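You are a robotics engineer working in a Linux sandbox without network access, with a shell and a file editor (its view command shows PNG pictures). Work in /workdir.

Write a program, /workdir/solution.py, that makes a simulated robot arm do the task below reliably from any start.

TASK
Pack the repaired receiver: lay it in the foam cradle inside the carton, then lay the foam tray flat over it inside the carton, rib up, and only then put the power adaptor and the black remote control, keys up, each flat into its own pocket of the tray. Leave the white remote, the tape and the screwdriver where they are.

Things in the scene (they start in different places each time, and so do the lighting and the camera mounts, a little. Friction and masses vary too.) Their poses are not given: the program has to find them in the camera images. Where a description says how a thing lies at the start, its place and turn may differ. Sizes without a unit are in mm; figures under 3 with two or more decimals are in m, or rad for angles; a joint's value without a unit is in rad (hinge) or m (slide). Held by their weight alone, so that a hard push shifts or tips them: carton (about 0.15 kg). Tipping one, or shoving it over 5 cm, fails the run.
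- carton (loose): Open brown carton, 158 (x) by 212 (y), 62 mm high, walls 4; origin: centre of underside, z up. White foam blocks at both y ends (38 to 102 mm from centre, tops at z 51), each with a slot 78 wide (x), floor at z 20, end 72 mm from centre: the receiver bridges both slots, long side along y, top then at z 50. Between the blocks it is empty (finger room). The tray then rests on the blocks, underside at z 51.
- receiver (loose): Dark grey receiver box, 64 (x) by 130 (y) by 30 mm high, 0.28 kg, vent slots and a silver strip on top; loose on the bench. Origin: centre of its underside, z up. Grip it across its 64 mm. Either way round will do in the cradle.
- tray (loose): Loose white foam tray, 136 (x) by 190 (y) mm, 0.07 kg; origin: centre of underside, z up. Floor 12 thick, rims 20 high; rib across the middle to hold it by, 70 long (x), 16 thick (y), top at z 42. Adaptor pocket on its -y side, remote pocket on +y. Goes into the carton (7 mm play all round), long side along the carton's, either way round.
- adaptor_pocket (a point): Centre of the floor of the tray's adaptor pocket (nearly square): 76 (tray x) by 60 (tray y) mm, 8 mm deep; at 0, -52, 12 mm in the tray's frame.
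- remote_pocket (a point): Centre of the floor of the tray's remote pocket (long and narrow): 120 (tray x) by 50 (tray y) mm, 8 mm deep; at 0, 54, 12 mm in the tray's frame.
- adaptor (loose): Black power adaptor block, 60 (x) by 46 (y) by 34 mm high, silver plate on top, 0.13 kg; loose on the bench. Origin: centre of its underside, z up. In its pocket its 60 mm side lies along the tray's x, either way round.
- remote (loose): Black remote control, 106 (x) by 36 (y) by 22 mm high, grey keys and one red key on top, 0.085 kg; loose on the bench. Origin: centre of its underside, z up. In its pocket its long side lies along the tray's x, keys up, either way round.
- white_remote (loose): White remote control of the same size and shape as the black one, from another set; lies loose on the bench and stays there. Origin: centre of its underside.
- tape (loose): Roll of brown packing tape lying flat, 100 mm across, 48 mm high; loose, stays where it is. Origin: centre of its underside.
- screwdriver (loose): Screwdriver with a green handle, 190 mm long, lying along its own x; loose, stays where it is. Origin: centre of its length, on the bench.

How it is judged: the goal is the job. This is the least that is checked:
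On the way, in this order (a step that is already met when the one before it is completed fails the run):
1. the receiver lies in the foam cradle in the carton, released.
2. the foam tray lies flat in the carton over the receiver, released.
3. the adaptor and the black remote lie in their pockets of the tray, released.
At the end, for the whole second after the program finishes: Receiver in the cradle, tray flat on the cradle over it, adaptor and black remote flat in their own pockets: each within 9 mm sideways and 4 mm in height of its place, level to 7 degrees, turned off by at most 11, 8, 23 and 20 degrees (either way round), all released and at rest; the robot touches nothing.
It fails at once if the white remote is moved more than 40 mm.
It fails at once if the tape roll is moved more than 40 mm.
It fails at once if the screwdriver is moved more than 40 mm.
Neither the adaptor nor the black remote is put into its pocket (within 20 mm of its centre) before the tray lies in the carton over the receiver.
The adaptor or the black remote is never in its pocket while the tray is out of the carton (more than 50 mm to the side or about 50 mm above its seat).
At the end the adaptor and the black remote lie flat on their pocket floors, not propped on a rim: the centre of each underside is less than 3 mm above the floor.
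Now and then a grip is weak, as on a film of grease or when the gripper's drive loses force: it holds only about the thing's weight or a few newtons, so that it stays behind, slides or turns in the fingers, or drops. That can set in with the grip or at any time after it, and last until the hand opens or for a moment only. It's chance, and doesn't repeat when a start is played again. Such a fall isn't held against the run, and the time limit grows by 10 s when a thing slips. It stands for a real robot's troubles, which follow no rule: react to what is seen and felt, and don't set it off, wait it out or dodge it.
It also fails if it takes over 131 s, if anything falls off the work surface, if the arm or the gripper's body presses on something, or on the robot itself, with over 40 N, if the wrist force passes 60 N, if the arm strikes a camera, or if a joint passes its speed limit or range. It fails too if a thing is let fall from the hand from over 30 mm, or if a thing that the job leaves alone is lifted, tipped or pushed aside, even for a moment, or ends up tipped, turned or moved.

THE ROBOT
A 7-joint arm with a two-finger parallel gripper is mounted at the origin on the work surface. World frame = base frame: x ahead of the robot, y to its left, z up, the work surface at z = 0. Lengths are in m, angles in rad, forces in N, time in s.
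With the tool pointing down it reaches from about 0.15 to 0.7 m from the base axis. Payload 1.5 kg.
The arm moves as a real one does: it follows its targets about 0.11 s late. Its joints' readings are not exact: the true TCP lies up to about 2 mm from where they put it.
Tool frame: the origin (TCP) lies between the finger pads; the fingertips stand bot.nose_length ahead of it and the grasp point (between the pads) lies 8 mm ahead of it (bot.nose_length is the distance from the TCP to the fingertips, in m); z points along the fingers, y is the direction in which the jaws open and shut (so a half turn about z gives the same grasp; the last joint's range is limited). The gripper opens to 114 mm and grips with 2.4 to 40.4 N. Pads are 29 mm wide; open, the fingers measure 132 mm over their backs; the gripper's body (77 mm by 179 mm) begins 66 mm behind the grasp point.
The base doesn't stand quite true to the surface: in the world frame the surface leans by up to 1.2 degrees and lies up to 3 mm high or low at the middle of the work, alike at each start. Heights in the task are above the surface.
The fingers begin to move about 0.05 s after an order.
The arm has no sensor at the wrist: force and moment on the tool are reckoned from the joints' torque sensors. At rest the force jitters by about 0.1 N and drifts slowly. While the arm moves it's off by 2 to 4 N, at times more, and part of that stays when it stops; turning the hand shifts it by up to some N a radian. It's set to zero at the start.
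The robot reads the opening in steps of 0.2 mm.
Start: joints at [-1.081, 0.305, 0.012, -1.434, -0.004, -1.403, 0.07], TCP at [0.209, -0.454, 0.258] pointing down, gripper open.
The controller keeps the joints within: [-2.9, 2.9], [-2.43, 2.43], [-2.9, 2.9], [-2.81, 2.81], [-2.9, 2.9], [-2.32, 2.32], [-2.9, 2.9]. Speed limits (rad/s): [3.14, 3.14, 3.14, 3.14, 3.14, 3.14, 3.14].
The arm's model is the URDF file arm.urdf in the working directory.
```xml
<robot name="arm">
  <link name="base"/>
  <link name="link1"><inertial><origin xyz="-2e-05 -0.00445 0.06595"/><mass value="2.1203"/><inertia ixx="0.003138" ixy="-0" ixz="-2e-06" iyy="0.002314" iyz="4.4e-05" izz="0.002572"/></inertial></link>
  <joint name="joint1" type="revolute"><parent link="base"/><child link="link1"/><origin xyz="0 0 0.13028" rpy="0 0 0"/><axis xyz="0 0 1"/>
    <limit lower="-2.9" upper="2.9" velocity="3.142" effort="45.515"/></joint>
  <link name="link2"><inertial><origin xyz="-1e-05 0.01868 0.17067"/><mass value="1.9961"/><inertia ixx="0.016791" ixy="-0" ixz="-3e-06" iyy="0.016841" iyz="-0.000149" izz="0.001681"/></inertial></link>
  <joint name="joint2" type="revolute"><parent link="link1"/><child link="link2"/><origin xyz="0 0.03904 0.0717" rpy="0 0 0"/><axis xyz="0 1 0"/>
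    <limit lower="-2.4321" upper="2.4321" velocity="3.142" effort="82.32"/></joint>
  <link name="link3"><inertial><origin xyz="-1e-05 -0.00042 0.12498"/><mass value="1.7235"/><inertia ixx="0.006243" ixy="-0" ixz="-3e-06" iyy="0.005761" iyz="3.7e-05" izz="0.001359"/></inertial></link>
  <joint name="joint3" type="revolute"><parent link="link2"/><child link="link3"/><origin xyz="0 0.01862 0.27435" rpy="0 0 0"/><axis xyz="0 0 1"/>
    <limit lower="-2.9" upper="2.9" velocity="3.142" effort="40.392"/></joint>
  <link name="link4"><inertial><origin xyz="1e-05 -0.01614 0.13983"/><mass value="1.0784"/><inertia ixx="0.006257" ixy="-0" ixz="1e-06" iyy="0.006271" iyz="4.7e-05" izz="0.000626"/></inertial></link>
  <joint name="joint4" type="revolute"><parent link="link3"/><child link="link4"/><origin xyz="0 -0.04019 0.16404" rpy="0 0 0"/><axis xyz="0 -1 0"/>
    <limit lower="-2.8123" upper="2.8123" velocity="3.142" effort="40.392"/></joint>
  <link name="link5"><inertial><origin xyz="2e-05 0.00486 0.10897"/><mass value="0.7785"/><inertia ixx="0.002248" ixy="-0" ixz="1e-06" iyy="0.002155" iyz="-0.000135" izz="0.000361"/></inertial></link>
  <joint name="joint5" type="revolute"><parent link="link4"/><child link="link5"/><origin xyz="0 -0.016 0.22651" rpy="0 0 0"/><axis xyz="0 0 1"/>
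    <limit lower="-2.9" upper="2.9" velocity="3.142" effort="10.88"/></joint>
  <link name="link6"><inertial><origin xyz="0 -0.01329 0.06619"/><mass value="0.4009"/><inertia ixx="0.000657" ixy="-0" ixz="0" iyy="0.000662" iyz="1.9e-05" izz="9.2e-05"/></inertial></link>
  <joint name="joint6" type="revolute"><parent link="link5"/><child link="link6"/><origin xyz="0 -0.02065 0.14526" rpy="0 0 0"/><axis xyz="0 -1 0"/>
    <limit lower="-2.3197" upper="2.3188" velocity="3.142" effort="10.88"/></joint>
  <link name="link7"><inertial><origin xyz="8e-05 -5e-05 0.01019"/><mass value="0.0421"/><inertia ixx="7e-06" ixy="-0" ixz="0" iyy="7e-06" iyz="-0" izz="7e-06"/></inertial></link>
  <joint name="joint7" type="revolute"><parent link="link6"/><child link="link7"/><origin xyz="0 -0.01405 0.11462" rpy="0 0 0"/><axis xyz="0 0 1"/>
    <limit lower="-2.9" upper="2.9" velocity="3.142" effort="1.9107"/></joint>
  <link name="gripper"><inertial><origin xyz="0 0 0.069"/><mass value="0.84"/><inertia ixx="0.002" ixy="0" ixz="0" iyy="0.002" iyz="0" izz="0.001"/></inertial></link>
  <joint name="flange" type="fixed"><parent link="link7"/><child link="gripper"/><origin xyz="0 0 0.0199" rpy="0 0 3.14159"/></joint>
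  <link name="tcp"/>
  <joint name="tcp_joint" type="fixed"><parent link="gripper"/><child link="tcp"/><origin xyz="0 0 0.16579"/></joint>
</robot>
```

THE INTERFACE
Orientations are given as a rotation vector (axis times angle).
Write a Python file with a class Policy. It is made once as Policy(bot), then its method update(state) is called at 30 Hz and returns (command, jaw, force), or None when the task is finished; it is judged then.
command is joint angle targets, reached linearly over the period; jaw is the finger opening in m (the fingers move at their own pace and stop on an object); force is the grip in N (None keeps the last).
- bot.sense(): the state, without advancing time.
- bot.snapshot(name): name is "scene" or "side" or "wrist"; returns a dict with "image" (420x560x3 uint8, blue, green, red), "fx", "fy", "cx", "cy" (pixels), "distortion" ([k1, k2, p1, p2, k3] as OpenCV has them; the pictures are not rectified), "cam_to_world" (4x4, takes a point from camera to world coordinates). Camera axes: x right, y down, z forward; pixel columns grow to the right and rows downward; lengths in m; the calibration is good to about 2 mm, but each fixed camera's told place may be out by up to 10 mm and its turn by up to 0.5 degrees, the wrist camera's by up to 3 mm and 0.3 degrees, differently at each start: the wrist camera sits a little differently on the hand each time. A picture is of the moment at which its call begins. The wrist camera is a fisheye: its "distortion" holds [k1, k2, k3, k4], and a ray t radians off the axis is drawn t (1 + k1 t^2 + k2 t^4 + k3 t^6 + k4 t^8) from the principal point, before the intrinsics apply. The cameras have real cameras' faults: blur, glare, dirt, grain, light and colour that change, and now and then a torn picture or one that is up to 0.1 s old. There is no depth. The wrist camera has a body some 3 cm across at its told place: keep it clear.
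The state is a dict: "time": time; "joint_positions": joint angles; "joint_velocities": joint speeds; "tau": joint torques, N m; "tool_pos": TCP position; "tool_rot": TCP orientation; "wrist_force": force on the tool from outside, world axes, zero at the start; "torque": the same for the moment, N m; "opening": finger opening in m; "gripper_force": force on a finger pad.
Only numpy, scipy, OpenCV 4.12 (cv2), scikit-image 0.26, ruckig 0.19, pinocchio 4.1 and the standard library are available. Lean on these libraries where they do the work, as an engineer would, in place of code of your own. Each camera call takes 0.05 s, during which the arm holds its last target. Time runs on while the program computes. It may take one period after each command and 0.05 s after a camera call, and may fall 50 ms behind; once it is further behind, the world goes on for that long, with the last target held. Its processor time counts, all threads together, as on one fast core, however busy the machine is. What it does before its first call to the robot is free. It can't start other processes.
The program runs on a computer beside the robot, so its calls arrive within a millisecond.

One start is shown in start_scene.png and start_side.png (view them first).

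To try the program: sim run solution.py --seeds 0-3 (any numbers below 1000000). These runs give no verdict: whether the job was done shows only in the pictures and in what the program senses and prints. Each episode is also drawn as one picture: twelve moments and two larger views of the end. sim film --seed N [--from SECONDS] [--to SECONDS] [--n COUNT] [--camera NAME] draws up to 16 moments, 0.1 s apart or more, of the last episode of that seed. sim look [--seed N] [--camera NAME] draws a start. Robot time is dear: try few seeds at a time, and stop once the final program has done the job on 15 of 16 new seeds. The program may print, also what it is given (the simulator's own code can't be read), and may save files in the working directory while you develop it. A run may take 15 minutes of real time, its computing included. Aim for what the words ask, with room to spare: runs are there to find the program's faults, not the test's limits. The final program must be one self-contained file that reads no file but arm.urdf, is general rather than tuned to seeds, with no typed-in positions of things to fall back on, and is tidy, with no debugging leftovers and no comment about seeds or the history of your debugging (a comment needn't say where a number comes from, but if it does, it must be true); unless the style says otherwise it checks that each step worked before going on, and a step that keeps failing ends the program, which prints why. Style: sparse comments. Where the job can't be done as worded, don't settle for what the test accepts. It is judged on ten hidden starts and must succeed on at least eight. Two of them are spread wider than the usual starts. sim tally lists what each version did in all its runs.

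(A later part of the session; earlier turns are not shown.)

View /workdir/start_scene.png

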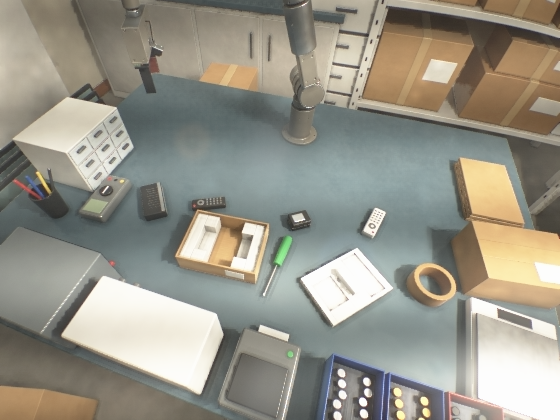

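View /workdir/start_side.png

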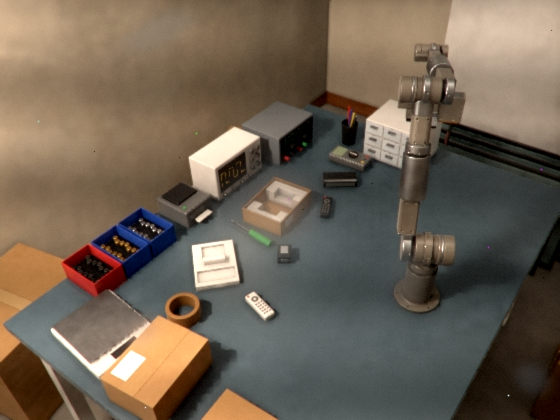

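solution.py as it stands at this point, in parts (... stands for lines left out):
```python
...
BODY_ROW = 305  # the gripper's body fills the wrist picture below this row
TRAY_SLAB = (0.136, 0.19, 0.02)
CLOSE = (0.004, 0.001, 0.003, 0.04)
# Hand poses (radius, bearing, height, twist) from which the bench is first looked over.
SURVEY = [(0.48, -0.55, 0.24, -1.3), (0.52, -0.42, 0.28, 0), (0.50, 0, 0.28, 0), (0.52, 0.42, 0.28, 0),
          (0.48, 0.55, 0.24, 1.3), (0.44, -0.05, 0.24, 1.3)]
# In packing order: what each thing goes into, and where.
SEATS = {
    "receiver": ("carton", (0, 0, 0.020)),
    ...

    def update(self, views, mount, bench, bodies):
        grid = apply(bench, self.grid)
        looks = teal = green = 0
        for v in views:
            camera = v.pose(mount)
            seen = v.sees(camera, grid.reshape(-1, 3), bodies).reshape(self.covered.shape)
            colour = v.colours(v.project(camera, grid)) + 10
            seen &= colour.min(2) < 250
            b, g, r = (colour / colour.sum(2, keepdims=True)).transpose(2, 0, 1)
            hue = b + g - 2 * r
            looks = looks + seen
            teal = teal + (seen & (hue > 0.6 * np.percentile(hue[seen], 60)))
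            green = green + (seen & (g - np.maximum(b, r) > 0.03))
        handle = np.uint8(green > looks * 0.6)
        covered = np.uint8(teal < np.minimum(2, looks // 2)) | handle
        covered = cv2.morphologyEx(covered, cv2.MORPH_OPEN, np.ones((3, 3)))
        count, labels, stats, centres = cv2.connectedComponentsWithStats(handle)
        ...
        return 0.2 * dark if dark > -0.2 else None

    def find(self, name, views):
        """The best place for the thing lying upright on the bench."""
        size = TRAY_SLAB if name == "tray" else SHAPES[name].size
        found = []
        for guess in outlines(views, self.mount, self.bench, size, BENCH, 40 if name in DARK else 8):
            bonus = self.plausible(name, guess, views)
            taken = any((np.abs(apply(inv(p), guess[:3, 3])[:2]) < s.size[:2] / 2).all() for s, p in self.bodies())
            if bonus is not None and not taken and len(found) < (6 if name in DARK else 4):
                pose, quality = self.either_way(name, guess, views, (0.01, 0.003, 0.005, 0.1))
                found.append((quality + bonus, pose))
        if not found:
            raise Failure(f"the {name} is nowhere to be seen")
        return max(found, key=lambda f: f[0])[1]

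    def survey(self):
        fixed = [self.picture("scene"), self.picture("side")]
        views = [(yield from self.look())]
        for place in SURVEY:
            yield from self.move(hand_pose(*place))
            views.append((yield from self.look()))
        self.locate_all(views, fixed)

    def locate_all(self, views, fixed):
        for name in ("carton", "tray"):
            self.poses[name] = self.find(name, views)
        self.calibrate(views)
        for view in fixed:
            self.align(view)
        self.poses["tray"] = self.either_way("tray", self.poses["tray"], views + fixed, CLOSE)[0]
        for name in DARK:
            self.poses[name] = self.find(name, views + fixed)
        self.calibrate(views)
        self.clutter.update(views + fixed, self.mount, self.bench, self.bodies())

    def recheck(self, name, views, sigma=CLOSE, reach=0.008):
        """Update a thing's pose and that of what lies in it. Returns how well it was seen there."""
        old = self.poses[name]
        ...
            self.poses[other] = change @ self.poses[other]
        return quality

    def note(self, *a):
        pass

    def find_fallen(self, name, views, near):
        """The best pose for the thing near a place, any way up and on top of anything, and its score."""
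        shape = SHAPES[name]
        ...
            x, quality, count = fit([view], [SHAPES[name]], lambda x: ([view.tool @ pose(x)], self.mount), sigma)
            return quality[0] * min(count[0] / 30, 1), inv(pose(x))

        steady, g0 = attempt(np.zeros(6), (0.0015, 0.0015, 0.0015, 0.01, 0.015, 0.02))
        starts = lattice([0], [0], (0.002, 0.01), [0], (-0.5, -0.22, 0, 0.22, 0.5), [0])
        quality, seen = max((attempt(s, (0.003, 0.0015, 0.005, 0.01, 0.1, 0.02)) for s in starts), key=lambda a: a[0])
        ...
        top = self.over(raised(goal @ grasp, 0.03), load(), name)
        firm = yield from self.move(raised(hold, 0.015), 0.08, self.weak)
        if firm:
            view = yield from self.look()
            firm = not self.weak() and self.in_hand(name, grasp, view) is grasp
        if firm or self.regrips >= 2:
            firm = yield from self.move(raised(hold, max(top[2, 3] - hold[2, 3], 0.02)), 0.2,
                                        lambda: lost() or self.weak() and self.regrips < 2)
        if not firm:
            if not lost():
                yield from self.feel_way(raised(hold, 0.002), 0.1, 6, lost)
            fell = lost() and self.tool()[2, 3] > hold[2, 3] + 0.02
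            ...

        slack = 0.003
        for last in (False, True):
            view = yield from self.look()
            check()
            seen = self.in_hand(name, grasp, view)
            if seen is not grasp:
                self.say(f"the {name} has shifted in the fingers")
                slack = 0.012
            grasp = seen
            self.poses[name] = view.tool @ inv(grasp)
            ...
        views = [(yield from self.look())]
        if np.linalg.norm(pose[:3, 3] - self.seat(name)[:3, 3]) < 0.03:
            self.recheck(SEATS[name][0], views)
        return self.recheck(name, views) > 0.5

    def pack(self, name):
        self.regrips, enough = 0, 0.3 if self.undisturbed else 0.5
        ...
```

```bash
cd /workdir; python3 - <<'E'
import re
s=open('dev/a.py').read()+open('dev/b.py').read()
def rep(a,b):
    global s
    assert a in s,a
    s=s.replace(a,b)
rep('''    def note(self, *a):
        pass

''','')
s=re.sub(r' *self\.note\(.*\n','',s)
rep("steady, g0 = attempt","steady, _ = attempt")
rep("        looks = teal = green = 0\n","        looks = glare = teal = green = 0\n")
rep("            seen &= colour.min(2) < 250\n","")
rep("            looks = looks + seen\n","            looks = looks + seen\n            glare = glare + (seen & (colour.min(2) > 250))\n")
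rep("np.minimum(2, looks // 2)","np.clip((looks - glare) // 2, 1, 2)")
rep('''        if firm:
            view = yield from self.look()
            firm = not self.weak() and self.in_hand(name, grasp, view) is grasp
        if firm or self.regrips >= 2:
            firm = yield from self.move(raised(hold, max(top[2, 3] - hold[2, 3], 0.02)), 0.2,
                                        lambda: lost() or self.weak() and self.regrips < 2)
''','''        if firm and self.regrips < 3:
            firm = self.in_hand(name, grasp, (yield from self.look())) is grasp
        if firm:
            firm = yield from self.move(raised(hold, max(top[2, 3] - hold[2, 3], 0.02)), 0.2, self.weak)
''')
rep('''        return self.recheck(name, views) > 0.5
''','''        quality = self.recheck(name, views)
        flipped, other = self.refine(name, self.poses[name] @ turn(np.pi), views, CLOSE)
        if name == "tray" and other > quality + 0.03:
            self.poses[name], quality = flipped, other
        return quality > 0.5
''')
rep('''        """The best place for the thing lying upright on the bench."""''','''        """Put the thing at its best place lying upright on the bench. Returns whether that is convincing."""''')
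rep("40 if name in DARK else 8)","40 if name in DARK else 10)")
rep("len(found) < (6 if name in DARK else 4)","len(found) < 6")
rep('''        return max(found, key=lambda f: f[0])[1]

    def survey(self):
        fixed = [self.picture("scene"), self.picture("side")]
        views = [(yield from self.look())]
        for place in SURVEY:
            yield from self.move(hand_pose(*place))
            views.append((yield from self.look()))
        self.locate_all(views, fixed)

    def locate_all(self, views, fixed):
        for name in ("carton", "tray"):
            self.poses[name] = self.find(name, views)
''','''        score, self.poses[name] = max(found, key=lambda f: f[0])
        return score > (0.58 if name in DARK else 0.25)

    def survey(self):
        views, fixed = [(yield from self.look())], []
        for places in SURVEYS:
            fixed += [self.picture("scene"), self.picture("side")]
            for place in places:
                yield from self.move(hand_pose(*place))
                views.append((yield from self.look()))
            unsure = self.locate_all(views, fixed)
            if not unsure:
                return
            self.say(f"not sure of the {', '.join(unsure)}")

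    def locate_all(self, views, fixed):
        """Find everything on the bench. Returns the names of the doubtful finds."""
        self.poses = {}
        unsure = [name for name in ("carton", "tray") if not self.find(name, views)]
''')
rep('''        for name in DARK:
            self.poses[name] = self.find(name, views + fixed)
''','''        unsure += [name for name in DARK if not self.find(name, views + fixed)]
''')
rep('''        self.clutter.update(views + fixed, self.mount, self.bench, self.bodies())
''','''        self.clutter.update(views + fixed, self.mount, self.bench, self.bodies())
        return unsure
''')
i=s.index('# Hand poses (radius');j=s.index('# In packing order')
s=s[:i]+'''# Hand poses (radius, bearing, height, twist) to look the bench over from; the second round only if in doubt.
SURVEYS = [[(0.48, -0.55, 0.24, -1.3), (0.52, -0.42, 0.28, 0), (0.50, 0, 0.28, 0), (0.52, 0.42, 0.28, 0),
            (0.48, 0.55, 0.24, 1.3), (0.44, -0.05, 0.24, 1.3)],
           [(0.40, 0.85, 0.24, 0), (0.56, 0.35, 0.22, -1.0), (0.32, 0, 0.24, 0), (0.56, -0.35, 0.22, 1.0),
            (0.40, -0.85, 0.24, 0)]]
'''+s[j:]
open('solution.py','w').write(s)
E
mv dev/a.py dev/a_old.py; mv dev/b.py dev/b_old.py; cat -n solution.py | sed -n '1,60p;225,2000p' | cut -c3- > /tmp/v.txt; head -c 29000 /tmp/v.txt
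```

```bash
tail -c +29001 /tmp/v.txt
```

```text
   1	"""Pack the receiver, the tray, the adaptor and the black remote into the carton.
   2	
   3	Things are found by fitting box models to the edges in wrist camera pictures."""
   4	import cv2
   5	import numpy as np
   6	import pinocchio as pin
   7	from ruckig import InputParameter, Ruckig, Trajectory
   8	from scipy.interpolate import CubicSpline
   9	from scipy.ndimage import distance_transform_edt
  10	from skimage.feature import peak_local_max
  11	
  12	cv2.setNumThreads(1)
  13	inv = np.linalg.inv
  14	
  15	MM = 1e-3
  16	PERIOD = 1 / 30
  17	OPEN = 0.114
  18	GRIP = 30.0
  19	MARGIN = 0.0022
  20	REACH = 0.78
  21	BENCH = ((0.12, -0.6), (0.8, 0.6))
  22	BODY_ROW = 305  # the gripper's body fills the wrist picture below this row
  23	TRAY_SLAB = (0.136, 0.19, 0.02)
  24	CLOSE = (0.004, 0.001, 0.003, 0.04)
  25	# Hand poses (radius, bearing, height, twist) to look the bench over from; the second round only if in doubt.
  26	SURVEYS = [[(0.48, -0.55, 0.24, -1.3), (0.52, -0.42, 0.28, 0), (0.50, 0, 0.28, 0), (0.52, 0.42, 0.28, 0),
  27	            (0.48, 0.55, 0.24, 1.3), (0.44, -0.05, 0.24, 1.3)],
  28	           [(0.40, 0.85, 0.24, 0), (0.56, 0.35, 0.22, -1.0), (0.32, 0, 0.24, 0), (0.56, -0.35, 0.22, 1.0),
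  29	            (0.40, -0.85, 0.24, 0)]]
  30	# In packing order: what each thing goes into, and where.
  31	SEATS = {
  32	    "receiver": ("carton", (0, 0, 0.020)),
  33	    "tray": ("carton", (0, 0, 0.051)),
  34	    "adaptor": ("tray", (0, -0.052, 0.012)),
  35	    "remote": ("tray", (0, 0.054, 0.012)),
  36	}
  37	
  38	
  39	def frame(pos=(0, 0, 0), rotvec=(0, 0, 0)):
  40	    T = np.eye(4)
  41	    T[:3, :3] = cv2.Rodrigues(np.array(rotvec, float))[0]
  42	    T[:3, 3] = pos
  43	    return T
  44	
  45	
  46	def turn(yaw):
  47	    return frame(rotvec=(0, 0, yaw))
  48	
  49	
  50	def apply(T, points):
  51	    return points @ T[:3, :3].T + T[:3, 3]
  52	
  53	
  54	def yaw_of(T):
  55	    return np.arctan2(T[1, 0], T[0, 0])
  56	
  57	
  58	def tilt_of(T):
  59	    return np.arccos(np.clip(T[2, 2], -1, 1))
  60	
 225	        return ok
 226	
 227	    def colours(self, px):
 228	        return cv2.remap(self.smooth, px.astype(np.float32), None, cv2.INTER_LINEAR, borderMode=cv2.BORDER_REPLICATE)
 229	
 230	
 231	def magnitude(colours):
 232	    return np.sqrt(np.einsum("ijk,ijk->ij", colours, colours) / 3)
 233	
 234	
 235	class Traces:
 236	    """The picture edges found across each visible model edge point of one body in one view."""
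 237	
 238	    def __init__(self, view, camera, shape, pose, bodies, reach):
 239	        self.view = view
 240	        ok = view.sees(camera, apply(pose, shape.points), bodies)
 241	        points = shape.contour(apply(inv(pose), camera[:3, 3]))[ok]
 242	        px = view.project(camera, apply(pose, points))
 243	        tangent = view.project(camera, apply(pose, points + MM * shape.along[ok])) - px
 244	        length = np.linalg.norm(tangent, axis=1)
 245	        self.scale = view.K[0, 0] * MM / max((pose[:3, 3] - camera[:3, 3]) @ camera[:3, 2], 0.1)
 246	        clear = length > 0.35 * self.scale
 247	        self.points, self.px = points[clear], px[clear]
 248	        self.count = len(self.px)
 249	        if not self.count:
 250	            return
 251	        tangent = tangent[clear] / length[clear, None]
 252	        self.normal = tangent[:, ::-1] * (1, -1)
 253	        n = int(reach / MM * self.scale / 0.7) + 4
 254	        offsets = np.arange(-n, n + 1) * 0.7
 255	        line = self.px[:, None] + offsets[:, None] * self.normal[:, None]
 256	        before, on, after = (view.colours(line + t * tangent[:, None]) for t in (-1.2, 0, 1.2))
 257	        profile = (before + on + after) / 3
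 258	        slope = magnitude(profile[:, 2:] - profile[:, :-2]) / 1.4
 259	        askew = magnitude(after - before)[:, 2:-2] / 2.4
 260	        left, mid, right = slope[:, :-2], slope[:, 1:-1], slope[:, 2:]
 261	        strength = mid ** 2 / (mid ** 2 + 4 * askew ** 2 + 2.5 ** 2) * (0.5 + mid / (mid + 20))
 262	        strength *= (mid >= left) & (mid > right)
 263	        where = offsets[2:-2] + 0.35 * np.clip((left - right) / np.minimum(left - 2 * mid + right, -1e-6), -1, 1)
 264	        best = np.argsort(-strength, axis=1)[:, :4]
 265	        self.strength, self.where = np.take_along_axis(strength, best, 1), np.take_along_axis(where, best, 1)
 266	
 267	    def shift(self, camera, pose):
 268	        return ((self.view.project(camera, apply(pose, self.points)) - self.px) * self.normal).sum(1)
 269	
 270	
 271	def fit(views, shapes, build, sigma, reach=0.008, others=(), rounds=2):
 272	    """Fit x, with prior N(0, sigma), so that the edges of the shapes meet those in the views.
 273	
 274	    build(x) gives the shapes' poses and the wrist camera's mount correction.
 275	    Returns x and, for each shape, the share of its visible edges found and their number."""
 276	    sigma = np.array(sigma, float)
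 277	    x = np.zeros(len(sigma))
 278	    for _ in range(rounds):
 279	        poses, mount = build(x)
 280	        bodies = list(zip(shapes, poses))
 281	        traces = [(i, Traces(v, v.pose(mount), *bodies[i], [bodies[i], *others], reach))
 282	                  for v in views for i in range(len(shapes))]
 283	        traces = [(i, t) for i, t in traces if t.count]
 284	        if not traces:
 285	            return x, np.zeros(len(shapes)), np.zeros(len(shapes))
 286	        J = []
 287	        for unit in np.diag(sigma):
 288	            poses, mount = build(x + 0.01 * unit)
 289	            J.append(np.concatenate([t.shift(t.view.pose(mount), poses[i]) for i, t in traces]) / 0.01)
 290	        J = np.array(J).T
 291	        strength = np.vstack([t.strength for _, t in traces])
 292	        where = np.vstack([t.where for _, t in traces])
 293	        scale = np.concatenate([np.full(t.count, t.scale) for _, t in traces])
 294	        step = np.zeros(len(x))
 295	        for spread in np.geomspace(reach / MM / 2, 0.5, 12):
 296	            width = np.hypot(spread * scale, 0.5)
 297	            miss = where - (J @ step)[:, None]
 298	            like = strength * np.exp(-0.5 * (miss / width[:, None]) ** 2)
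 299	            share = like / (like.sum(1, keepdims=True) + 0.25)
 300	            weight = share.sum(1) / width ** 2 / 6
 301	            pull = (share * miss).sum(1) / width ** 2 / 6
 302	            step += np.linalg.solve((J.T * weight) @ J + np.eye(len(x)), J.T @ pull - x / sigma - step)
 303	        x = x + step * sigma
 304	        reach = max(reach / 2, 0.003)
 305	    found = np.minimum(strength, 0.8) / 0.8 * np.exp(-0.5 * (miss / np.hypot(scale, 0.7)[:, None]) ** 2)
 306	    owner = np.concatenate([np.full(t.count, i) for i, t in traces])
 307	    count = np.bincount(owner, minlength=len(shapes))
 308	    return x, np.bincount(owner, found.max(1), len(shapes)) / np.maximum(count, 1), count
 309	
 310	
 311	def outlines(views, mount, plane, size, area, count):
 312	    """Poses on the plane where the views agree on the top of a box of this size."""
 313	    cell = 0.004
 314	    lo, hi = np.array(area)
 315	    nx, ny = ((hi - lo) / cell).astype(int)
 316	    grid = np.dstack([*np.meshgrid(lo[0] + cell * np.arange(nx), lo[1] + cell * np.arange(ny)),
 317	                      np.full((ny, nx), size[2])])
 318	    grid = apply(plane, grid)
 319	    field, total = np.zeros((ny, nx, 2), np.float32), np.zeros((ny, nx), np.float32)
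 320	    coarse = grid[::3, ::3]
 321	    for v in views:
 322	        camera = v.pose(mount)
 323	        seen = v.sees(camera, coarse.reshape(-1, 3)).reshape(coarse.shape[:2]).astype(np.uint8)
 324	        seen = cv2.resize(cv2.erode(seen, None), (nx, ny), interpolation=cv2.INTER_NEAREST)
 325	        top = v.colours(v.project(camera, grid))
 326	        gx, gy = cv2.Sobel(top, -1, 1, 0, scale=1 / 8), cv2.Sobel(top, -1, 0, 1, scale=1 / 8)
 327	        xx, yy, xy = (cv2.transform(g, np.ones((1, 3)) / 3) for g in (gx * gx, gy * gy, gx * gy))
 328	        field += np.dstack([xx - yy, 2 * xy]) * (seen / (xx + yy + 5.0 ** 2))[..., None]
 329	        total += seen
 330	    field /= (total + 0.5)[..., None]
 331	    a, b = size[0] / 2, size[1] / 2
 332	    n = int(np.hypot(a, b) / cell) + 3
 333	    X, Y = np.meshgrid(*[np.arange(-n, n + 1) * cell] * 2)
 334	    best, best_yaw = np.full((ny, nx), -1, np.float32), np.zeros((ny, nx))
 335	    for yaw in np.arange(0, np.pi, 0.008 / np.hypot(a, b)):
 336	        c, s = np.cos(yaw), np.sin(yaw)
 337	        u, v = np.abs(c * X + s * Y), np.abs(c * Y - s * X)
 338	        ends = np.exp(-0.5 * ((u - a) / 0.0025) ** 2) * (v < b)
 339	        sides = np.exp(-0.5 * ((v - b) / 0.0025) ** 2) * (u < a)
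 340	        aligned = field @ np.float32([np.cos(2 * yaw), np.sin(2 * yaw)])
 341	        score = cv2.filter2D(aligned, -1, np.float32(ends / ends.sum() - sides / sides.sum()),
 342	                             borderType=cv2.BORDER_CONSTANT)
 343	        best_yaw[score > best] = yaw
 344	        best = np.maximum(best, score)
 345	    peaks = peak_local_max(best, min_distance=2, num_peaks=count, exclude_border=False)
 346	    return [plane @ frame((*(lo + cell * np.array([c, r])), 0), (0, 0, best_yaw[r, c])) for r, c in peaks]
 347	
 348	
 349	def darkness(views, mount, shape, pose):
 350	    """From -1, for a top much lighter than its surroundings, to 1."""
 351	    up = np.abs(pose[2, :3]).argmax()
 352	    unit = np.roll(lattice([0], *[np.linspace(-1, 1, 11)] * 2), up, 1)
 353	    rim = unit[np.abs(unit).max(1) == 1]
 354	    top = shape.centre + np.eye(3)[up] * np.sign(pose[2, up]) * shape.size / 2
 355	    inner = apply(pose, unit * (shape.size / 2 - 0.004) + top)
 356	    outer = apply(pose, rim * (shape.size / 2 + 0.015) + top)
 357	    votes = []
 358	    for v in views:
 359	        camera = v.pose(mount)
 360	        if v.sees(camera, inner).mean() > 0.9:
 361	            a, b = (v.colours(v.project(camera, p)[None]).mean(2) for p in (inner, outer))
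 362	            votes.append(np.tanh((np.percentile(b, 60) - np.percentile(a, 35)) / 30))
 363	    return np.mean(votes) if votes else 0.0
 364	
 365	
 366	def marking(views, mount, shape, pose):
 367	    """From -1, where the top shows none of its marks, to 1; 0 if no view faces the top."""
 368	    votes = []
 369	    for v in views:
 370	        camera = v.pose(mount)
 371	        eye = apply(inv(pose), camera[:3, 3])
 372	        marked, plain = (p[v.sees(camera, p)] for p in (apply(pose, shape.marked), apply(pose, shape.plain)))
 373	        if eye[2] > 0.4 * np.linalg.norm(eye) and len(marked) > len(shape.marked) / 2 and len(plain):
 374	            a, b = (np.median(v.colours(v.project(camera, p)[None]).mean(2)) for p in (marked, plain))
 375	            votes.append(2 * np.tanh(abs(a - b) / 25) - 1)
 376	    return np.mean(votes) if votes else 0.0
 377	
 378	
 379	class Clutter:
 380	    """Where the bench is covered by things that have no model here, judged by its colour."""
 381	    CELL = 0.004
 382	
 383	    def __init__(self):
 384	        self.lo, hi = np.array(BENCH)
 385	        xs, ys = (np.arange(a, b, self.CELL) for a, b in zip(self.lo, hi))
 386	        self.grid = np.dstack([*np.meshgrid(xs, ys), np.full((len(ys), len(xs)), 0.008)])
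 387	        self.covered = np.zeros(self.grid.shape[:2], bool)
 388	        self.distance = None
 389	
 390	    def cells(self, points):
 391	        cells = ((points[:, :2] - self.lo) / self.CELL).round().astype(np.int32)
 392	        return np.clip(cells, 0, np.array(self.covered.shape[::-1], np.int32) - 1)
 393	
 394	    def footprints(self, bodies):
 395	        mask = np.zeros(self.covered.shape, np.uint8)
 396	        for shape, pose in bodies:
 397	            cv2.fillConvexPoly(mask, cv2.convexHull(self.cells(apply(pose, shape.points))), 1)
 398	        return cv2.dilate(mask, None) > 0
 399	
 400	    def update(self, views, mount, bench, bodies):
 401	        grid = apply(bench, self.grid)
 402	        looks = glare = teal = green = 0
 403	        for v in views:
 404	            camera = v.pose(mount)
 405	            seen = v.sees(camera, grid.reshape(-1, 3), bodies).reshape(self.covered.shape)
 406	            colour = v.colours(v.project(camera, grid)) + 10
 407	            b, g, r = (colour / colour.sum(2, keepdims=True)).transpose(2, 0, 1)
 408	            hue = b + g - 2 * r
 409	            looks = looks + seen
 410	            glare = glare + (seen & (colour.min(2) > 250))
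 411	            teal = teal + (seen & (hue > 0.6 * np.percentile(hue[seen], 60)))
 412	            green = green + (seen & (g - np.maximum(b, r) > 0.03))
 413	        handle = np.uint8(green > looks * 0.6)
 414	        covered = np.uint8(teal < np.clip((looks - glare) // 2, 1, 2)) | handle
 415	        covered = cv2.morphologyEx(covered, cv2.MORPH_OPEN, np.ones((3, 3)))
 416	        count, labels, stats, centres = cv2.connectedComponentsWithStats(handle)
 417	        for k in (k for k in range(1, count) if stats[k, cv2.CC_STAT_AREA] > 50):
 418	            # The screwdriver's thin shaft hardly shows: take the less teal end of the handle's axis.
 419	            axis = cv2.fitLine(np.argwhere(labels == k)[:, ::-1].astype(np.float32), cv2.DIST_L2, 0, 0.01, 0.01)[:2, 0]
 420	            rods = [cv2.line(np.zeros_like(handle), *np.int32(centres[k] + np.outer((0, way), axis) / self.CELL).tolist(), 1, 2)
 421	                    for way in (-0.145, 0.145)]
 422	            covered |= min(rods, key=lambda rod: (teal / np.maximum(looks, 1))[(rod > 0) & (looks > 0)].mean())
 423	        self.covered = np.where(looks >= 2, covered > 0, self.covered) & ~self.footprints(bodies)
 424	        self.distance = distance_transform_edt(~self.covered) * self.CELL
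 425	
 426	    def hits(self, points, reach):
 427	        return (self.distance[tuple(self.cells(points).T[::-1])] <= reach).sum()
 428	
 429	    def free_spot(self, bodies, near):
 430	        room = distance_transform_edt(~(self.covered | self.footprints(bodies))) * self.CELL
 431	        radius = np.linalg.norm(self.grid, axis=2)
 432	        score = np.minimum(room, 0.13) - 0.05 * np.linalg.norm(self.grid - near, axis=2)
 433	        return self.grid.reshape(-1, 3)[np.argmax(score - (np.abs(radius - 0.4) > 0.1)), :2]
 434	
 435	
 436	class Arm:
 437	    JOINTS = [0, 1, 3, 4, 5, 6]
 438	
 439	    def __init__(self):
 440	        self.model = pin.buildModelFromUrdf("arm.urdf")
 441	        self.data = self.model.createData()
 442	        self.tcp = self.model.getFrameId("tcp")
 443	
 444	    def pose(self, q):
 445	        pin.framesForwardKinematics(self.model, self.data, q)
 446	        return self.data.oMf[self.tcp].homogeneous
 447	
 448	    def solve(self, pose, q):
 449	        q = q.copy()
 450	        for _ in range(40):
 451	            error = pin.log6(pin.SE3(inv(self.pose(q)) @ pose)).vector
 452	            if np.abs(error).max() < 1e-5:
 453	                inside = (q > self.model.lowerPositionLimit + 0.04) & (q < self.model.upperPositionLimit - 0.04)
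 454	                return q if inside.all() and q[3] < -0.15 and -2.1 < q[5] < -0.25 else None
 455	            J = pin.computeFrameJacobian(self.model, self.data, q, self.tcp)[:, self.JOINTS]
 456	            step = np.linalg.solve(J.T @ J + 1e-6 * np.eye(6), J.T @ error)
 457	            q[self.JOINTS] += step * min(1, 0.3 / np.abs(step).max())
 458	        return None
 459	
 460	    def path(self, q, goal, bow=0.0):
 461	        """Joint angles along the route to goal, or None if it is out of reach."""
 462	        knots = [q]
 463	        for pose in route(self.pose(q), goal, bow)[1:]:
 464	            knots.append(self.solve(pose, knots[-1]))
 465	            if knots[-1] is None:
 466	                return None
 467	        return np.array(knots)
 468	
 469	
 470	DOWN = frame(rotvec=(np.pi, 0, 0))
 471	
 472	
 473	def hand_pose(radius, bearing, height, twist, lean_x=0.0, lean_y=0.0):
 474	    return turn(bearing) @ frame((radius, 0, height), (lean_x, lean_y, 0)) @ turn(twist) @ DOWN
 475	
 476	
 477	def cylindrical(pose):
 478	    bearing = np.arctan2(pose[1, 3], pose[0, 3])
 479	    own = turn(-bearing) @ pose @ DOWN
 480	    axis = np.cross((0, 0, 1), own[:3, 2])
 481	    lean = axis / np.sinc(tilt_of(own) / np.pi)
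 482	    return np.array([own[0, 3], bearing, own[2, 3], yaw_of(frame(rotvec=-lean) @ own), *lean[:2]])
 483	
 484	
 485	def route(start, goal, bow=0.0):
 486	    """Poses on a line in cylindrical coordinates, its middle drawn towards the base by bow."""
 487	    steps = np.linspace(cylindrical(start), cylindrical(goal), 13)
 488	    steps[:, 0] -= bow * np.sin(np.linspace(0, np.pi, len(steps)))
 489	    return [hand_pose(*step) for step in steps]
 490	
 491	
 492	def length_of(poses):
 493	    return np.linalg.norm(np.diff([p[:3, 3] for p in poses], axis=0), axis=1).sum()
 494	
 495	
 496	def raised(pose, height):
 497	    return frame((0, 0, height)) @ pose
 498	
 499	
 500	def backed(pose, distance):
 501	    return pose @ frame((0, 0, -distance))
 502	
 503	
 504	def grasps(name, nose):
 505	    """Yields (width, offset from the middle, tool pose in the thing's frame, [(depth, pad contact)])."""
 506	    if name == "tray":
 507	        centre, size, axes = np.array([0, 0, 0.031]), np.array([0.07, 0.016, 0.022]), [1]
 508	    else:
 509	        centre, size, axes = SHAPES[name].centre, SHAPES[name].size, range(3)
 510	    pad = lattice(np.linspace(-0.01, 0.01, 6), [0], nose - np.arange(0.002, 0.04, 0.004))
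 511	    for k in (k for k in axes if size[k] < OPEN - 0.007):
 512	        square = (turn(np.pi / 2), turn(0), FACES[2])[k]
 513	        for side, pitch, offset in lattice((0, np.pi), np.radians(np.arange(0, 360, 15)), (0, -0.15, 0.15)):
 514	            aim = frame(centre) @ square @ frame(rotvec=(0, pitch, 0)) @ turn(side) @ DOWN
 515	            aim = aim @ frame((offset * np.abs(aim[:3, 0]) @ size, 0, -nose))
 516	            depths = np.arange(0.0095, -0.06, -0.002)
 517	            points = apply(aim, pad) + depths[:, None, None] * aim[:3, 2]
 518	            on = (np.abs(points - centre) < size / 2).all(2).sum(1)
 519	            if on.max() >= 6:
 520	                yield size[k], abs(offset), aim, list(zip(depths[on >= 6], on[on >= 6]))
 521	
 522	
 523	class Failure(Exception):
 524	    pass
 525	
 526	
 527	class Mishap(Exception):
 528	    """A try that went wrong; astray if the thing may now lie anywhere nearby."""
 529	
 530	    def __init__(self, what, astray=True):
 531	        super().__init__(what)
 532	        self.astray = astray
 533	
 534	
 535	class Policy:
 536	    def __init__(self, bot):
 537	        self.bot = bot
 538	        self.arm = Arm()
 539	        self.state, self.q, self.jaw = None, None, OPEN
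 540	        self.mount, self.bench, self.clutter = np.eye(4), np.eye(4), Clutter()
 541	        self.poses, self.packed = {}, []
 542	        self.undisturbed, self.regrips = True, 0
 543	        self.steps = self.run()
 544	
 545	    def update(self, state):
 546	        self.state = state
 547	        if self.q is None:
 548	            self.q = np.array(state["joint_positions"])
 549	        try:
 550	            next(self.steps)
 551	        except StopIteration:
 552	            return None
 553	        except Failure as why:
 554	            self.say(f"stopped: {why}")
 555	            return None
 556	        return self.q.copy(), self.jaw, GRIP
 557	
 558	    def say(self, text):
 559	        print(f"{self.state['time']:5.1f} s  {text}")
 560	
 561	    # Moving
 562	
 563	    def tool(self):
 564	        return frame(self.state["tool_pos"], self.state["tool_rot"])
 565	
 566	    def target(self):
 567	        return self.arm.pose(self.q)
 568	
 569	    def hand(self, opening):
 570	        return hand_points(opening, self.bot.nose_length)
 571	
 572	    def move(self, goal, speed=0.45, stop=lambda: False, bow=0.0):
 573	        """Returns False if stop() broke the move off."""
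 574	        knots = self.arm.path(self.q, goal, bow)
 575	        if knots is None:
 576	            raise Failure(f"{goal[:3, 3].round(3)} is out of reach")
 577	        path = CubicSpline(np.linspace(0, 1, len(knots)), knots)
 578	        length = length_of(route(self.target(), goal, bow)) + 1e-4
 579	        swing = np.abs(path(path.x, 1)).max() + 1e-4
 580	        limits = InputParameter(1)
 581	        limits.current_position, limits.target_position = [0], [1]
 582	        limits.max_velocity = [min(speed / length, 2.0 / swing)]
 583	        if bow:
 584	            limits.max_velocity = [min(limits.max_velocity[0], np.sqrt(1.2 / bow) / np.pi)]
 585	        limits.max_acceleration = [min(1.2 / length, 6.0 / swing)]
 586	        limits.max_jerk = [limits.max_acceleration[0] * 8]
 587	        timing = Trajectory(1)
 588	        Ruckig(1).calculate(limits, timing)
 589	        for t in np.arange(PERIOD, timing.duration + PERIOD, PERIOD):
 590	            self.q = path(timing.at_time(min(t, timing.duration))[0][0])
 591	            yield
 592	            if stop():
 593	                return False
 594	        return True
 595	
 596	    def feel_way(self, goal, speed, limit, stop=lambda: False):
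 597	        """Move until the hand is pushed up by limit newtons. Returns whether it got there."""
 598	        start = self.state["wrist_force"][2]
 599	
 600	        def halt():
 601	            return self.state["wrist_force"][2] - start > limit or stop()
 602	
 603	        arrived = yield from self.move(goal, speed, halt)
 604	        for _ in range(4 if arrived else 0):
 605	            yield
 606	            if halt():
 607	                arrived = False
 608	                break
 609	        if not arrived:
 610	            self.q = np.array(self.state["joint_positions"])
 611	        return arrived
 612	
 613	    def over(self, goal, points, *without):
 614	        """The pose above goal at which the points clear everything on the way there."""
 615	        floor = max(apply(p, s.points)[:, 2].max() for s, p in self.bodies(*without)) + 0.018
 616	        hang = min((points @ pose[2, :3]).min() for pose in route(self.target(), goal))
 617	        return raised(goal, max(floor - hang - goal[2, 3], 0))
 618	
 619	    def travel(self, goal, opening=OPEN):
 620	        """Take the empty hand to goal, over everything in between."""
 621	        top = self.over(goal, self.hand(OPEN))
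 622	        rise = self.over(raised(goal, -1), self.hand(OPEN))[2, 3] - self.target()[2, 3]
 623	        if rise > 0.005:
 624	            yield from self.move(raised(self.target(), rise))
 625	        self.jaw = opening
 626	        yield from self.move(top)
 627	        if top[2, 3] > goal[2, 3] + 1e-4:
 628	            yield from self.move(goal, 0.25)
 629	
 630	    def settle(self):
 631	        for _ in range(15):
 632	            yield
 633	            if np.abs(self.state["joint_positions"] - self.q).max() < 0.003:
 634	                break
 635	        for _ in range(4):
 636	            yield
 637	
 638	    def set_jaw(self, opening):
 639	        self.jaw = opening
 640	        history = []
 641	        while len(history) < 60 and (len(history) < 6 or np.ptp(history[-3:]) > 3e-4):
 642	            yield
 643	            history.append(self.state["opening"])
 644	
 645	    # Seeing
 646	
 647	    def picture(self, name):
 648	        return View(name, [self.bot.snapshot(name) for _ in range(3)], self.tool(), self.state["opening"])
 649	
 650	    def look(self):
 651	        yield from self.settle()
 652	        view = self.picture("wrist")
 653	        yield
 654	        return view
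 655	
 656	    def bodies(self, *without):
 657	        return [(SHAPES[n], p) for n, p in self.poses.items() if n not in without]
 658	
 659	    def refine(self, name, pose, views, sigma, reach=0.008):
 660	        """Sigma is the doubt sideways, in height, in tilt and in yaw."""
 661	        shape = SHAPES[name]
 662	        middle = frame(apply(pose, shape.centre))
 663	        own = inv(middle) @ pose
 664	        x, quality, count = fit(views, [shape], lambda x: ([middle @ frame(x[:3], x[3:]) @ own], self.mount),
 665	                                np.repeat(sigma, (2, 1, 2, 1)), reach, self.bodies(name))
 666	        return middle @ frame(x[:3], x[3:]) @ own, quality[0] * min(count[0] / 30, 1)
 667	
 668	    def either_way(self, name, pose, views, sigma, reach=0.008):
 669	        return max((self.refine(name, pose @ turn(flip), views, sigma, reach) for flip in (0, np.pi)),
 670	                   key=lambda found: found[1])
 671	
 672	    def calibrate(self, views):
 673	        """Fit the bench plane, the wrist camera's mount and the things on the bench together."""
 674	        flat = [inv(self.bench) @ p for p in self.poses.values()]
 675	        flat = [frame((*p[:2, 3], 0), (0, 0, yaw_of(p))) for p in flat]
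 676	
 677	        def bench(x):
 678	            return frame((0.5, 0, x[0]), (x[1], x[2], 0)) @ frame((-0.5, 0, 0))
 679	
 680	        def build(x):
 681	            poses = [bench(x) @ p @ frame((a, b, 0), (0, 0, c)) for p, (a, b, c) in zip(flat, x[9:].reshape(-1, 3))]
 682	            return poses, frame(x[3:6], x[6:9])
 683	
 684	        sigma = [0.003, 0.012, 0.012] + [0.002] * 3 + [0.007] * 3 + [0.01, 0.01, 0.1] * len(flat)
 685	        x, _, _ = fit(views, [SHAPES[n] for n in self.poses], build, sigma, rounds=3)
 686	        poses, self.mount = build(x)
 687	        self.bench, self.poses = bench(x), dict(zip(self.poses, poses))
 688	
 689	    def align(self, view):
 690	        """Correct a fixed camera's pose on the things found so far."""
 691	        shapes, poses = zip(*self.bodies())
 692	        middle = frame(np.mean([p[:3, 3] for p in poses], 0))
 693	        tries = []
 694	        for shift in lattice((-0.012, 0, 0.012), (-0.012, 0, 0.012), [0]):
 695	            def error(x):
 696	                return middle @ frame(x[:3] + shift, x[3:]) @ inv(middle)
 697	            x, quality, count = fit([view], shapes, lambda x: ([error(x) @ p for p in poses], None),
 698	                                    [0.01] * 3 + [0.006] * 3, 0.012)
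 699	            tries.append((quality @ count / (count.sum() + 1), error(x)))
 700	        view.told = inv(max(tries, key=lambda t: t[0])[1]) @ view.told
 701	
 702	    def plausible(self, name, pose, views):
 703	        """A bonus for the right shade; None for a light thing or a place already taken."""
 704	        centre = apply(pose, SHAPES[name].centre[None])
 705	        if centre[0, 2] < 0 or np.linalg.norm(centre) > REACH or any(
 706	                s.touches(p, centre, 0.004) for s, p in self.bodies(name)):
 707	            return None
 708	        dark = darkness(views, self.mount, SHAPES[name], pose) if name in DARK else 0
 709	        return 0.2 * dark if dark > -0.2 else None
 710	
 711	    def find(self, name, views):
 712	        """Put the thing at its best place lying upright on the bench. Returns whether that is convincing."""
 713	        size = TRAY_SLAB if name == "tray" else SHAPES[name].size
 714	        found = []
 715	        for guess in outlines(views, self.mount, self.bench, size, BENCH, 40 if name in DARK else 10):
 716	            bonus = self.plausible(name, guess, views)
 717	            taken = any((np.abs(apply(inv(p), guess[:3, 3])[:2]) < s.size[:2] / 2).all() for s, p in self.bodies())
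 718	            if bonus is not None and not taken and len(found) < 6:
 719	                pose, quality = self.either_way(name, guess, views, (0.01, 0.003, 0.005, 0.1))
 720	                found.append((quality + bonus, pose))
 721	        if not found:
 722	            raise Failure(f"the {name} is nowhere to be seen")
 723	        score, self.poses[name] = max(found, key=lambda f: f[0])
 724	        return score > (0.58 if name in DARK else 0.25)
 725	
 726	    def survey(self):
 727	        views, fixed = [(yield from self.look())], []
 728	        for places in SURVEYS:
 729	            fixed += [self.picture("scene"), self.picture("side")]
 730	            for place in places:
 731	                yield from self.move(hand_pose(*place))
 732	                views.append((yield from self.look()))
 733	            unsure = self.locate_all(views, fixed)
 734	            if not unsure:
 735	                return
 736	            self.say(f"not sure of the {', '.join(unsure)}")
 737	
 738	    def locate_all(self, views, fixed):
 739	        """Find everything on the bench. Returns the names of the doubtful finds."""
 740	        self.poses = {}
 741	        unsure = [name for name in ("carton", "tray") if not self.find(name, views)]
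 742	        self.calibrate(views)
 743	        for view in fixed:
 744	            self.align(view)
 745	        self.poses["tray"] = self.either_way("tray", self.poses["tray"], views + fixed, CLOSE)[0]
 746	        unsure += [name for name in DARK if not self.find(name, views + fixed)]
 747	        self.calibrate(views)
 748	        self.clutter.update(views + fixed, self.mount, self.bench, self.bodies())
 749
```

```text
       return unsure
 750	
 751	    def recheck(self, name, views, sigma=CLOSE, reach=0.008):
 752	        """Update a thing's pose and that of what lies in it. Returns how well it was seen there."""
 753	        old = self.poses[name]
 754	        new, quality = self.refine(name, old, views, sigma, reach)
 755	        trust = np.clip((quality - 0.3) / 0.25, 0, 1)
 756	        change = old @ pin.exp6(pin.log6(inv(old) @ new) * trust).homogeneous @ inv(old)
 757	        for other in {name, *(n for n in self.packed if name in ("carton", SEATS[n][0]))}:
 758	            self.poses[other] = change @ self.poses[other]
 759	        return quality
 760	
 761	    def find_fallen(self, name, views, near):
 762	        """The best pose for the thing near a place, any way up and on top of anything, and its score."""
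 763	        shape = SHAPES[name]
 764	        area = (near[:2] - 0.2, near[:2] + 0.2)
 765	        loose = (0.01, 0.012, 0.2, 0.15)
 766	        tips = [(0, 0.35, 0), (0, -0.35, 0), (0.35, 0, 0), (-0.35, 0, 0)]
 767	        flips = [(0, 0, 0)] if name == "tray" else [(0, 0, 0), (np.pi, 0, 0)]
 768	        found = []
 769	
 770	        def best(count):
 771	            return sorted(found, key=lambda f: -f[0])[:count]
 772	
 773	        def turned(pose, rotvec):
 774	            return pose @ frame(shape.centre, rotvec) @ frame(-shape.centre)
 775	
 776	        def scored(guess, sigma=loose, reach=0.012):
 777	            pose, quality = self.either_way(name, guess, views, sigma, reach)
 778	            bonus = self.plausible(name, pose, views)
 779	            if bonus is None:
 780	                return -1, pose
 781	            if name in DARK:
 782	                bonus += 0.15 * marking(views, self.mount, shape, pose)
 783	            return quality + bonus - 0.015 * tilt_of(pose), pose
 784	
 785	        for face in FACES[:1] if name == "tray" else FACES[::2]:
 786	            lying, size = shape.lying(face)
 787	            for level in (0, 0.022, 0.045, 0.067) if size[2] < 0.07 else (0,):
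 788	                top = TRAY_SLAB if name == "tray" else size
 789	                guesses = [g @ lying for g in outlines(views, self.mount, raised(self.bench, level), top, area, 12)]
 790	                found += map(scored, [g for g in guesses if self.plausible(name, g, views) is not None][:2])
 791	        for _ in range(2):
 792	            for _, pose in best(1):
 793	                found += [scored(turned(pose, r)) for r in tips + flips[1:]]
 794	        flat = [self.seat(name)]
 795	        for _, pose in best(2):
 796	            own = inv(self.bench) @ pose
 797	            face = max(FACES, key=lambda f: f[2, :3] @ own[2, :3])
 798	            lying, size = shape.lying(face)
 799	            x, y, z = apply(own, shape.centre) - (0, 0, size[2] / 2)
 800	            level = self.bench @ frame((x, y, z * (z > 0.008)), (0, 0, yaw_of(own @ inv(face)))) @ lying
 801	            flat += [turned(level, r) for r in flips]
 802	        found += [(score + 0.07, pose) for score, pose in (scored(g, CLOSE, 0.008) for g in flat)]
 803	        return best(1)[0]
 804	
 805	    def search(self, name):
 806	        near = self.poses.pop(name)[:3, 3]
 807	        self.undisturbed = False
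 808	        radius, bearing = np.clip(np.hypot(*near[:2]), 0.3, 0.6), np.arctan2(near[1], near[0])
 809	        side = 1 if cylindrical(self.target())[3] > 0 else -1
 810	        views = []
 811	        for sweep in (0, 1):
 812	            places = [(radius, bearing - side * s * 0.04, 0.19, side * s * 1.2) for s in (1, 0, -1)]
 813	            if sweep:
 814	                places = [(radius - 0.08, bearing + side * s * 0.2, 0.25, side * s * 0.5) for s in (-1, 1)]
 815	            for place in places:
 816	                yield from self.travel(hand_pose(*place))
 817	                views.append((yield from self.look()))
 818	            self.recheck("carton", views, (0.012, 0.001, 0.003, 0.1), 0.016)
 819	            if "tray" in self.packed:
 820	                self.recheck("tray", views)
 821	            score, pose = self.find_fallen(name, views, near)
 822	            if score > (0.6 if name in DARK else 0.4) - 0.15 * sweep:
 823	                self.poses[name] = pose
 824	                self.clutter.update(views, self.mount, self.bench, self.bodies())
 825	                return
 826	        raise Failure(f"the {name} can't be found again")
 827	
 828	    def in_hand(self, name, grasp, view):
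 829	        """The grasp as the view shows it: the same object unless the thing has clearly slipped."""
 830	        def attempt(start, sigma):
 831	            def pose(x):
 832	                return frame(x[:3] + start[:3], x[3:] + start[3:]) @ inv(grasp)
 833	            x, quality, count = fit([view], [SHAPES[name]], lambda x: ([view.tool @ pose(x)], self.mount), sigma)
 834	            return quality[0] * min(count[0] / 30, 1), inv(pose(x))
 835	
 836	        steady, _ = attempt(np.zeros(6), (0.0015, 0.0015, 0.0015, 0.01, 0.015, 0.02))
 837	        starts = lattice([0], [0], (0.002, 0.01), [0], (-0.5, -0.22, 0, 0.22, 0.5), [0])
 838	        quality, seen = max((attempt(s, (0.003, 0.0015, 0.005, 0.01, 0.1, 0.02)) for s in starts), key=lambda a: a[0])
 839	        slip = inv(seen) @ grasp
 840	        clear = abs(slip[0, 3]) > 0.005 or slip[2, 3] > 0.007 or tilt_of(slip) > 0.19
 841	        return seen if clear and quality > max(steady + 0.07, 0.5) else grasp
 842	
 843	    # Planning
 844	
 845	    def seat(self, name):
 846	        base, offset = SEATS[name]
 847	        return self.poses[base] @ frame(offset)
 848	
 849	    def seated(self, name):
 850	        off = inv(self.seat(name)) @ self.poses[name]
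 851	        return (np.hypot(*off[:2, 3]) < 0.007 and abs(off[2, 3]) < 0.004 and tilt_of(off) < 0.085
 852	                and abs(np.sin(yaw_of(off))) < (0.1 if SEATS[name][0] == "carton" else 0.2))
 853	
 854	    def collides(self, name, points):
 855	        return (apply(inv(self.bench), points)[:, 2].min() < MARGIN
 856	                or any(s.touches(p, points, MARGIN) for s, p in self.bodies(name)))
 857	
 858	    def plan(self, name, goals):
 859	        """The cheapest (grasp, goal, width) that keeps the hand clear at both ends, or None."""
 860	        start, now = self.poses[name], cylindrical(self.target())[3]
 861	        options = []
 862	        for width, offset, grasp, depths in grasps(name, self.bot.nose_length):
 863	            if tilt_of(start @ grasp @ DOWN) > 1.1:
 864	                continue
 865	            a = cylindrical(start @ grasp)
 866	            for extra, goal in goals:
 867	                if tilt_of(goal @ grasp @ DOWN) < 1.1:
 868	                    b = cylindrical(goal @ grasp)
 869	                    cost = (extra + 6 * (np.hypot(*a[4:]) ** 1.5 + 1.3 * np.hypot(*b[4:]) ** 1.5) + 9 * offset
 870	                            + 20 * width + 0.15 * abs(a[3] - now) + 0.3 * abs(b[3] - a[3])
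 871	                            + 5 * max(abs(a[3]) - 2.4, abs(b[3]) - 2.4, 0))
 872	                    options.append((cost, width, grasp, depths, goal))
 873	        best, cheapest = None, np.inf
 874	        for cost, width, aim, depths, goal in sorted(options, key=lambda o: o[0]):
 875	            if cost >= cheapest:
 876	                break
 877	            wide, narrow = self.hand(min(width + 0.014, OPEN)), self.hand(min(width + 0.01, OPEN))
 878	            for depth, on in depths:
 879	                grasp = backed(aim, -depth)
 880	                there = apply(start @ grasp, wide)
 881	                if (self.collides(name, there) or self.collides(name, apply(goal @ grasp, narrow))
 882	                        or SHAPES[name].touches(start, there, MARGIN)):
 883	                    continue
 884	                cost += 10 / on + 0.4 * min(self.clutter.hits(there[there[:, 2] < 0.05], 0.004), 8)
 885	                if cost < cheapest and self.reachable(start @ grasp, goal @ grasp):
 886	                    best, cheapest = (grasp, goal, width), cost
 887	                break
 888	        return best
 889	
 890	    def reachable(self, pick, place):
 891	        q = self.q
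 892	        for pose in (raised(backed(pick, 0.05), 0.06), pick, raised(pick, 0.1), raised(place, 0.07), place):
 893	            knots = self.arm.path(q, pose)
 894	            if knots is None:
 895	                return False
 896	            q = knots[-1]
 897	        return True
 898	
 899	    def choose(self, name):
 900	        """A plan straight to the seat, or else to a free spot with the thing nearer to upright."""
 901	        plan = self.plan(name, [(0, self.seat(name) @ turn(flip)) for flip in (0, np.pi)])
 902	        if plan:
 903	            return plan, True
 904	        spot = self.bench @ frame((*self.clutter.free_spot(self.bodies(name), self.poses[name][:3, 3]), 0))
 905	        goals = []
 906	        for face in FACES[:1] if name == "tray" else FACES:
 907	            lying, size = SHAPES[name].lying(face)
 908	            goals += [(8 * tilt_of(face) + 30 * size[2], spot @ turn(yaw) @ lying) for yaw in np.arange(6) * np.pi / 3]
 909	        plan = self.plan(name, goals)
 910	        if not plan:
 911	            raise Failure(f"the {name} lies where the hand can't take it")
 912	        return plan, False
 913	
 914	    def detour(self, goal, load):
 915	        """How far to bow a carry so that it passes over as few other things as possible."""
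 916	        def cost(bow):
 917	            poses = route(self.target(), goal, bow)
 918	            if min(np.hypot(*p[:2, 3]) for p in poses) < 0.25 or self.arm.path(self.q, goal, bow) is None:
 919	                return np.inf
 920	            above = np.mean([self.clutter.hits(apply(p, load), 0.025) for p in poses]) / len(load)
 921	            return length_of(poses) * (1 + 12 * above)
 922	
 923	        return min(np.arange(0, 0.26, 0.05), key=cost)
 924	
 925	    # The job
 926	
 927	    def weak(self):
 928	        return self.state["gripper_force"] < 0.75 * GRIP
 929	
 930	    def let_go(self, width):
 931	        yield from self.set_jaw(min(width + 0.01, OPEN))
 932	        yield from self.move(backed(self.target(), 0.035), 0.15)
 933	
 934	    def pick(self, name, grasp, width, enough):
 935	        """Grip the thing if a close look confirms it well enough. Returns the tool's pose."""
 936	        yield from self.travel(backed(self.poses[name] @ grasp, 0.05), min(width + 0.014, OPEN))
 937	        if self.recheck(name, [(yield from self.look())]) < enough:
 938	            raise Mishap("is not where it was")
 939	        hold = self.poses[name] @ grasp
 940	        if np.linalg.norm(backed(hold, 0.05)[:3, 3] - self.target()[:3, 3]) > 0.002:
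 941	            yield from self.move(backed(hold, 0.045))
 942	        if not (yield from self.feel_way(hold, 0.06, 7)):
 943	            yield from self.move(backed(self.target(), 0.04), 0.15)
 944	            raise Mishap("could not be reached: the fingers met something")
 945	        yield from self.set_jaw(0)
 946	        if abs(self.state["opening"] - width) > 0.004:
 947	            yield from self.let_go(max(width, self.state["opening"]))
 948	            raise Mishap("was not gripped squarely")
 949	        return hold
 950	
 951	    def transfer(self, name, enough):
 952	        (grasp, goal, width), to_seat = self.choose(name)
 953	        shape, base = SHAPES[name], SEATS[name][0]
 954	        hold = yield from self.pick(name, grasp, width, enough)
 955	
 956	        def lost():
 957	            return self.state["opening"] < width - 0.003
 958	
 959	        def load():
 960	            return np.vstack([self.hand(width), apply(inv(grasp), shape.points)])
 961	
 962	        def check():
 963	            if lost():
 964	                self.poses[name] = self.tool() @ inv(grasp)
 965	                self.jaw = min(width + 0.01, OPEN)
 966	                raise Mishap("fell from the hand")
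 967	
 968	        top = self.over(raised(goal @ grasp, 0.03), load(), name)
 969	        firm = yield from self.move(raised(hold, 0.015), 0.08, self.weak)
 970	        if firm and self.regrips < 3:
 971	            firm = self.in_hand(name, grasp, (yield from self.look())) is grasp
 972	        if firm:
 973	            firm = yield from self.move(raised(hold, max(top[2, 3] - hold[2, 3], 0.02)), 0.2, self.weak)
 974	        if not firm:
 975	            if not lost():
 976	                yield from self.feel_way(raised(hold, 0.002), 0.1, 6, lost)
 977	            fell = lost() and self.tool()[2, 3] > hold[2, 3] + 0.02
 978	            self.regrips += 1
 979	            yield from self.let_go(width + 0.004)
 980	            raise Mishap("slipped as it was lifted", fell)
 981	        yield from self.move(top, 0.3, lost, self.detour(top, apply(inv(grasp), shape.points)))
 982	        check()
 983	
 984	        slack = 0.003
 985	        for last in (False, True):
 986	            view = yield from self.look()
 987	            check()
 988	            seen = self.in_hand(name, grasp, view)
 989	            if seen is not grasp:
 990	                self.say(f"the {name} has shifted in the fingers")
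 991	                slack = 0.012
 992	            grasp = seen
 993	            self.poses[name] = view.tool @ inv(grasp)
 994	            if to_seat and name != "tray":
 995	                before = self.poses[base]
 996	                self.recheck(base, [view], reach=0.005)
 997	                goal = self.poses[base] @ inv(before) @ goal
 998	            place = self.landing(shape, goal, grasp)
 999	            if np.linalg.norm(place[:2, 3] - top[:2, 3]) > 0.002 or tilt_of(inv(top) @ place) > 0.02:
1000	                top = raised(place, max(top[2, 3] - place[2, 3], 0.03))
1001	                yield from self.move(top, 0.15, lost)
1002	            if (yield from self.feel_way(raised(place, 0.006), 0.055, 7, lost)):
1003	                yield from self.feel_way(raised(place, -slack), 0.012, 4, lost)
1004	            check()
1005	            early = self.tool()[2, 3] - place[2, 3]
1006	            if early < 0.0065 or last:
1007	                break
1008	            self.say(f"the {name} touched down {early / MM:.0f} mm early")
1009	            yield from self.move(top, 0.1, lost)
1010	        self.poses[name] = goal
1011	        yield from self.let_go(width)
1012	        if early > 0.004:
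1013	            raise Mishap("did not go down all the way")
1014	
1015	    def landing(self, shape, goal, grasp):
1016	        """The tool pose that sets the thing on its goal, leaning no further than the hand may."""
1017	        place = goal @ grasp
1018	        lean = cylindrical(place)
1019	        for share in (1, 0.5, 0):
1020	            pose = hand_pose(*lean[:4], *lean[4:] * share)
1021	            pose[:3, 3] += apply(goal, shape.centre) - apply(pose @ inv(grasp), shape.centre)
1022	            pose[2, 3] += apply(goal, shape.points)[:, 2].min() - apply(pose @ inv(grasp), shape.points)[:, 2].min()
1023	            if self.arm.path(self.q, pose) is not None:
1024	                break
1025	        return pose
1026	
1027	    def inspect(self, name):
1028	        """Look at the thing from above. Returns whether it is where it is thought to be."""
1029	        pose = self.poses[name]
1030	        radius, bearing = min(np.hypot(*pose[:2, 3]), 0.68), np.arctan2(pose[1, 3], pose[0, 3])
1031	        twist = np.clip(cylindrical(self.target())[3], -2.6, 2.6)
1032	        yield from self.travel(hand_pose(radius, bearing, max(pose[2, 3], 0.03) + 0.11, twist))
1033	        views = [(yield from self.look())]
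1034	        if np.linalg.norm(pose[:3, 3] - self.seat(name)[:3, 3]) < 0.03:
1035	            self.recheck(SEATS[name][0], views)
1036	        quality = self.recheck(name, views)
1037	        flipped, other = self.refine(name, self.poses[name] @ turn(np.pi), views, CLOSE)
1038	        if name == "tray" and other > quality + 0.03:
1039	            self.poses[name], quality = flipped, other
1040	        return quality > 0.5
1041	
1042	    def pack(self, name):
1043	        self.regrips, enough = 0, 0.3 if self.undisturbed else 0.5
1044	        for _ in range(7):
1045	            try:
1046	                yield from self.transfer(name, enough)
1047	                astray = False
1048	            except Mishap as mishap:
1049	                self.say(f"the {name} {mishap.args[0]}")
1050	                astray = mishap.astray
1051	            if astray or not (yield from self.inspect(name)):
1052	                yield from self.search(name)
1053	                enough = min(enough - 0.1, 0.3)
1054	            if self.seated(name):
1055	                self.packed.append(name)
1056	                self.say(f"the {name} is in place")
1057	                return
1058	        raise Failure(f"the {name} could not be put in place in seven tries")
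1059	
1060	    def run(self):
1061	        yield from self.survey()
1062	        for name in SEATS:
1063	            yield from self.pack(name)
1064	        if not (yield from self.inspect("adaptor")):
1065	            yield from self.search("adaptor")
1066	        if not self.seated("adaptor"):
1067	            self.packed.remove("adaptor")
1068	            yield from self.pack("adaptor")
1069	        self.say("done")
```

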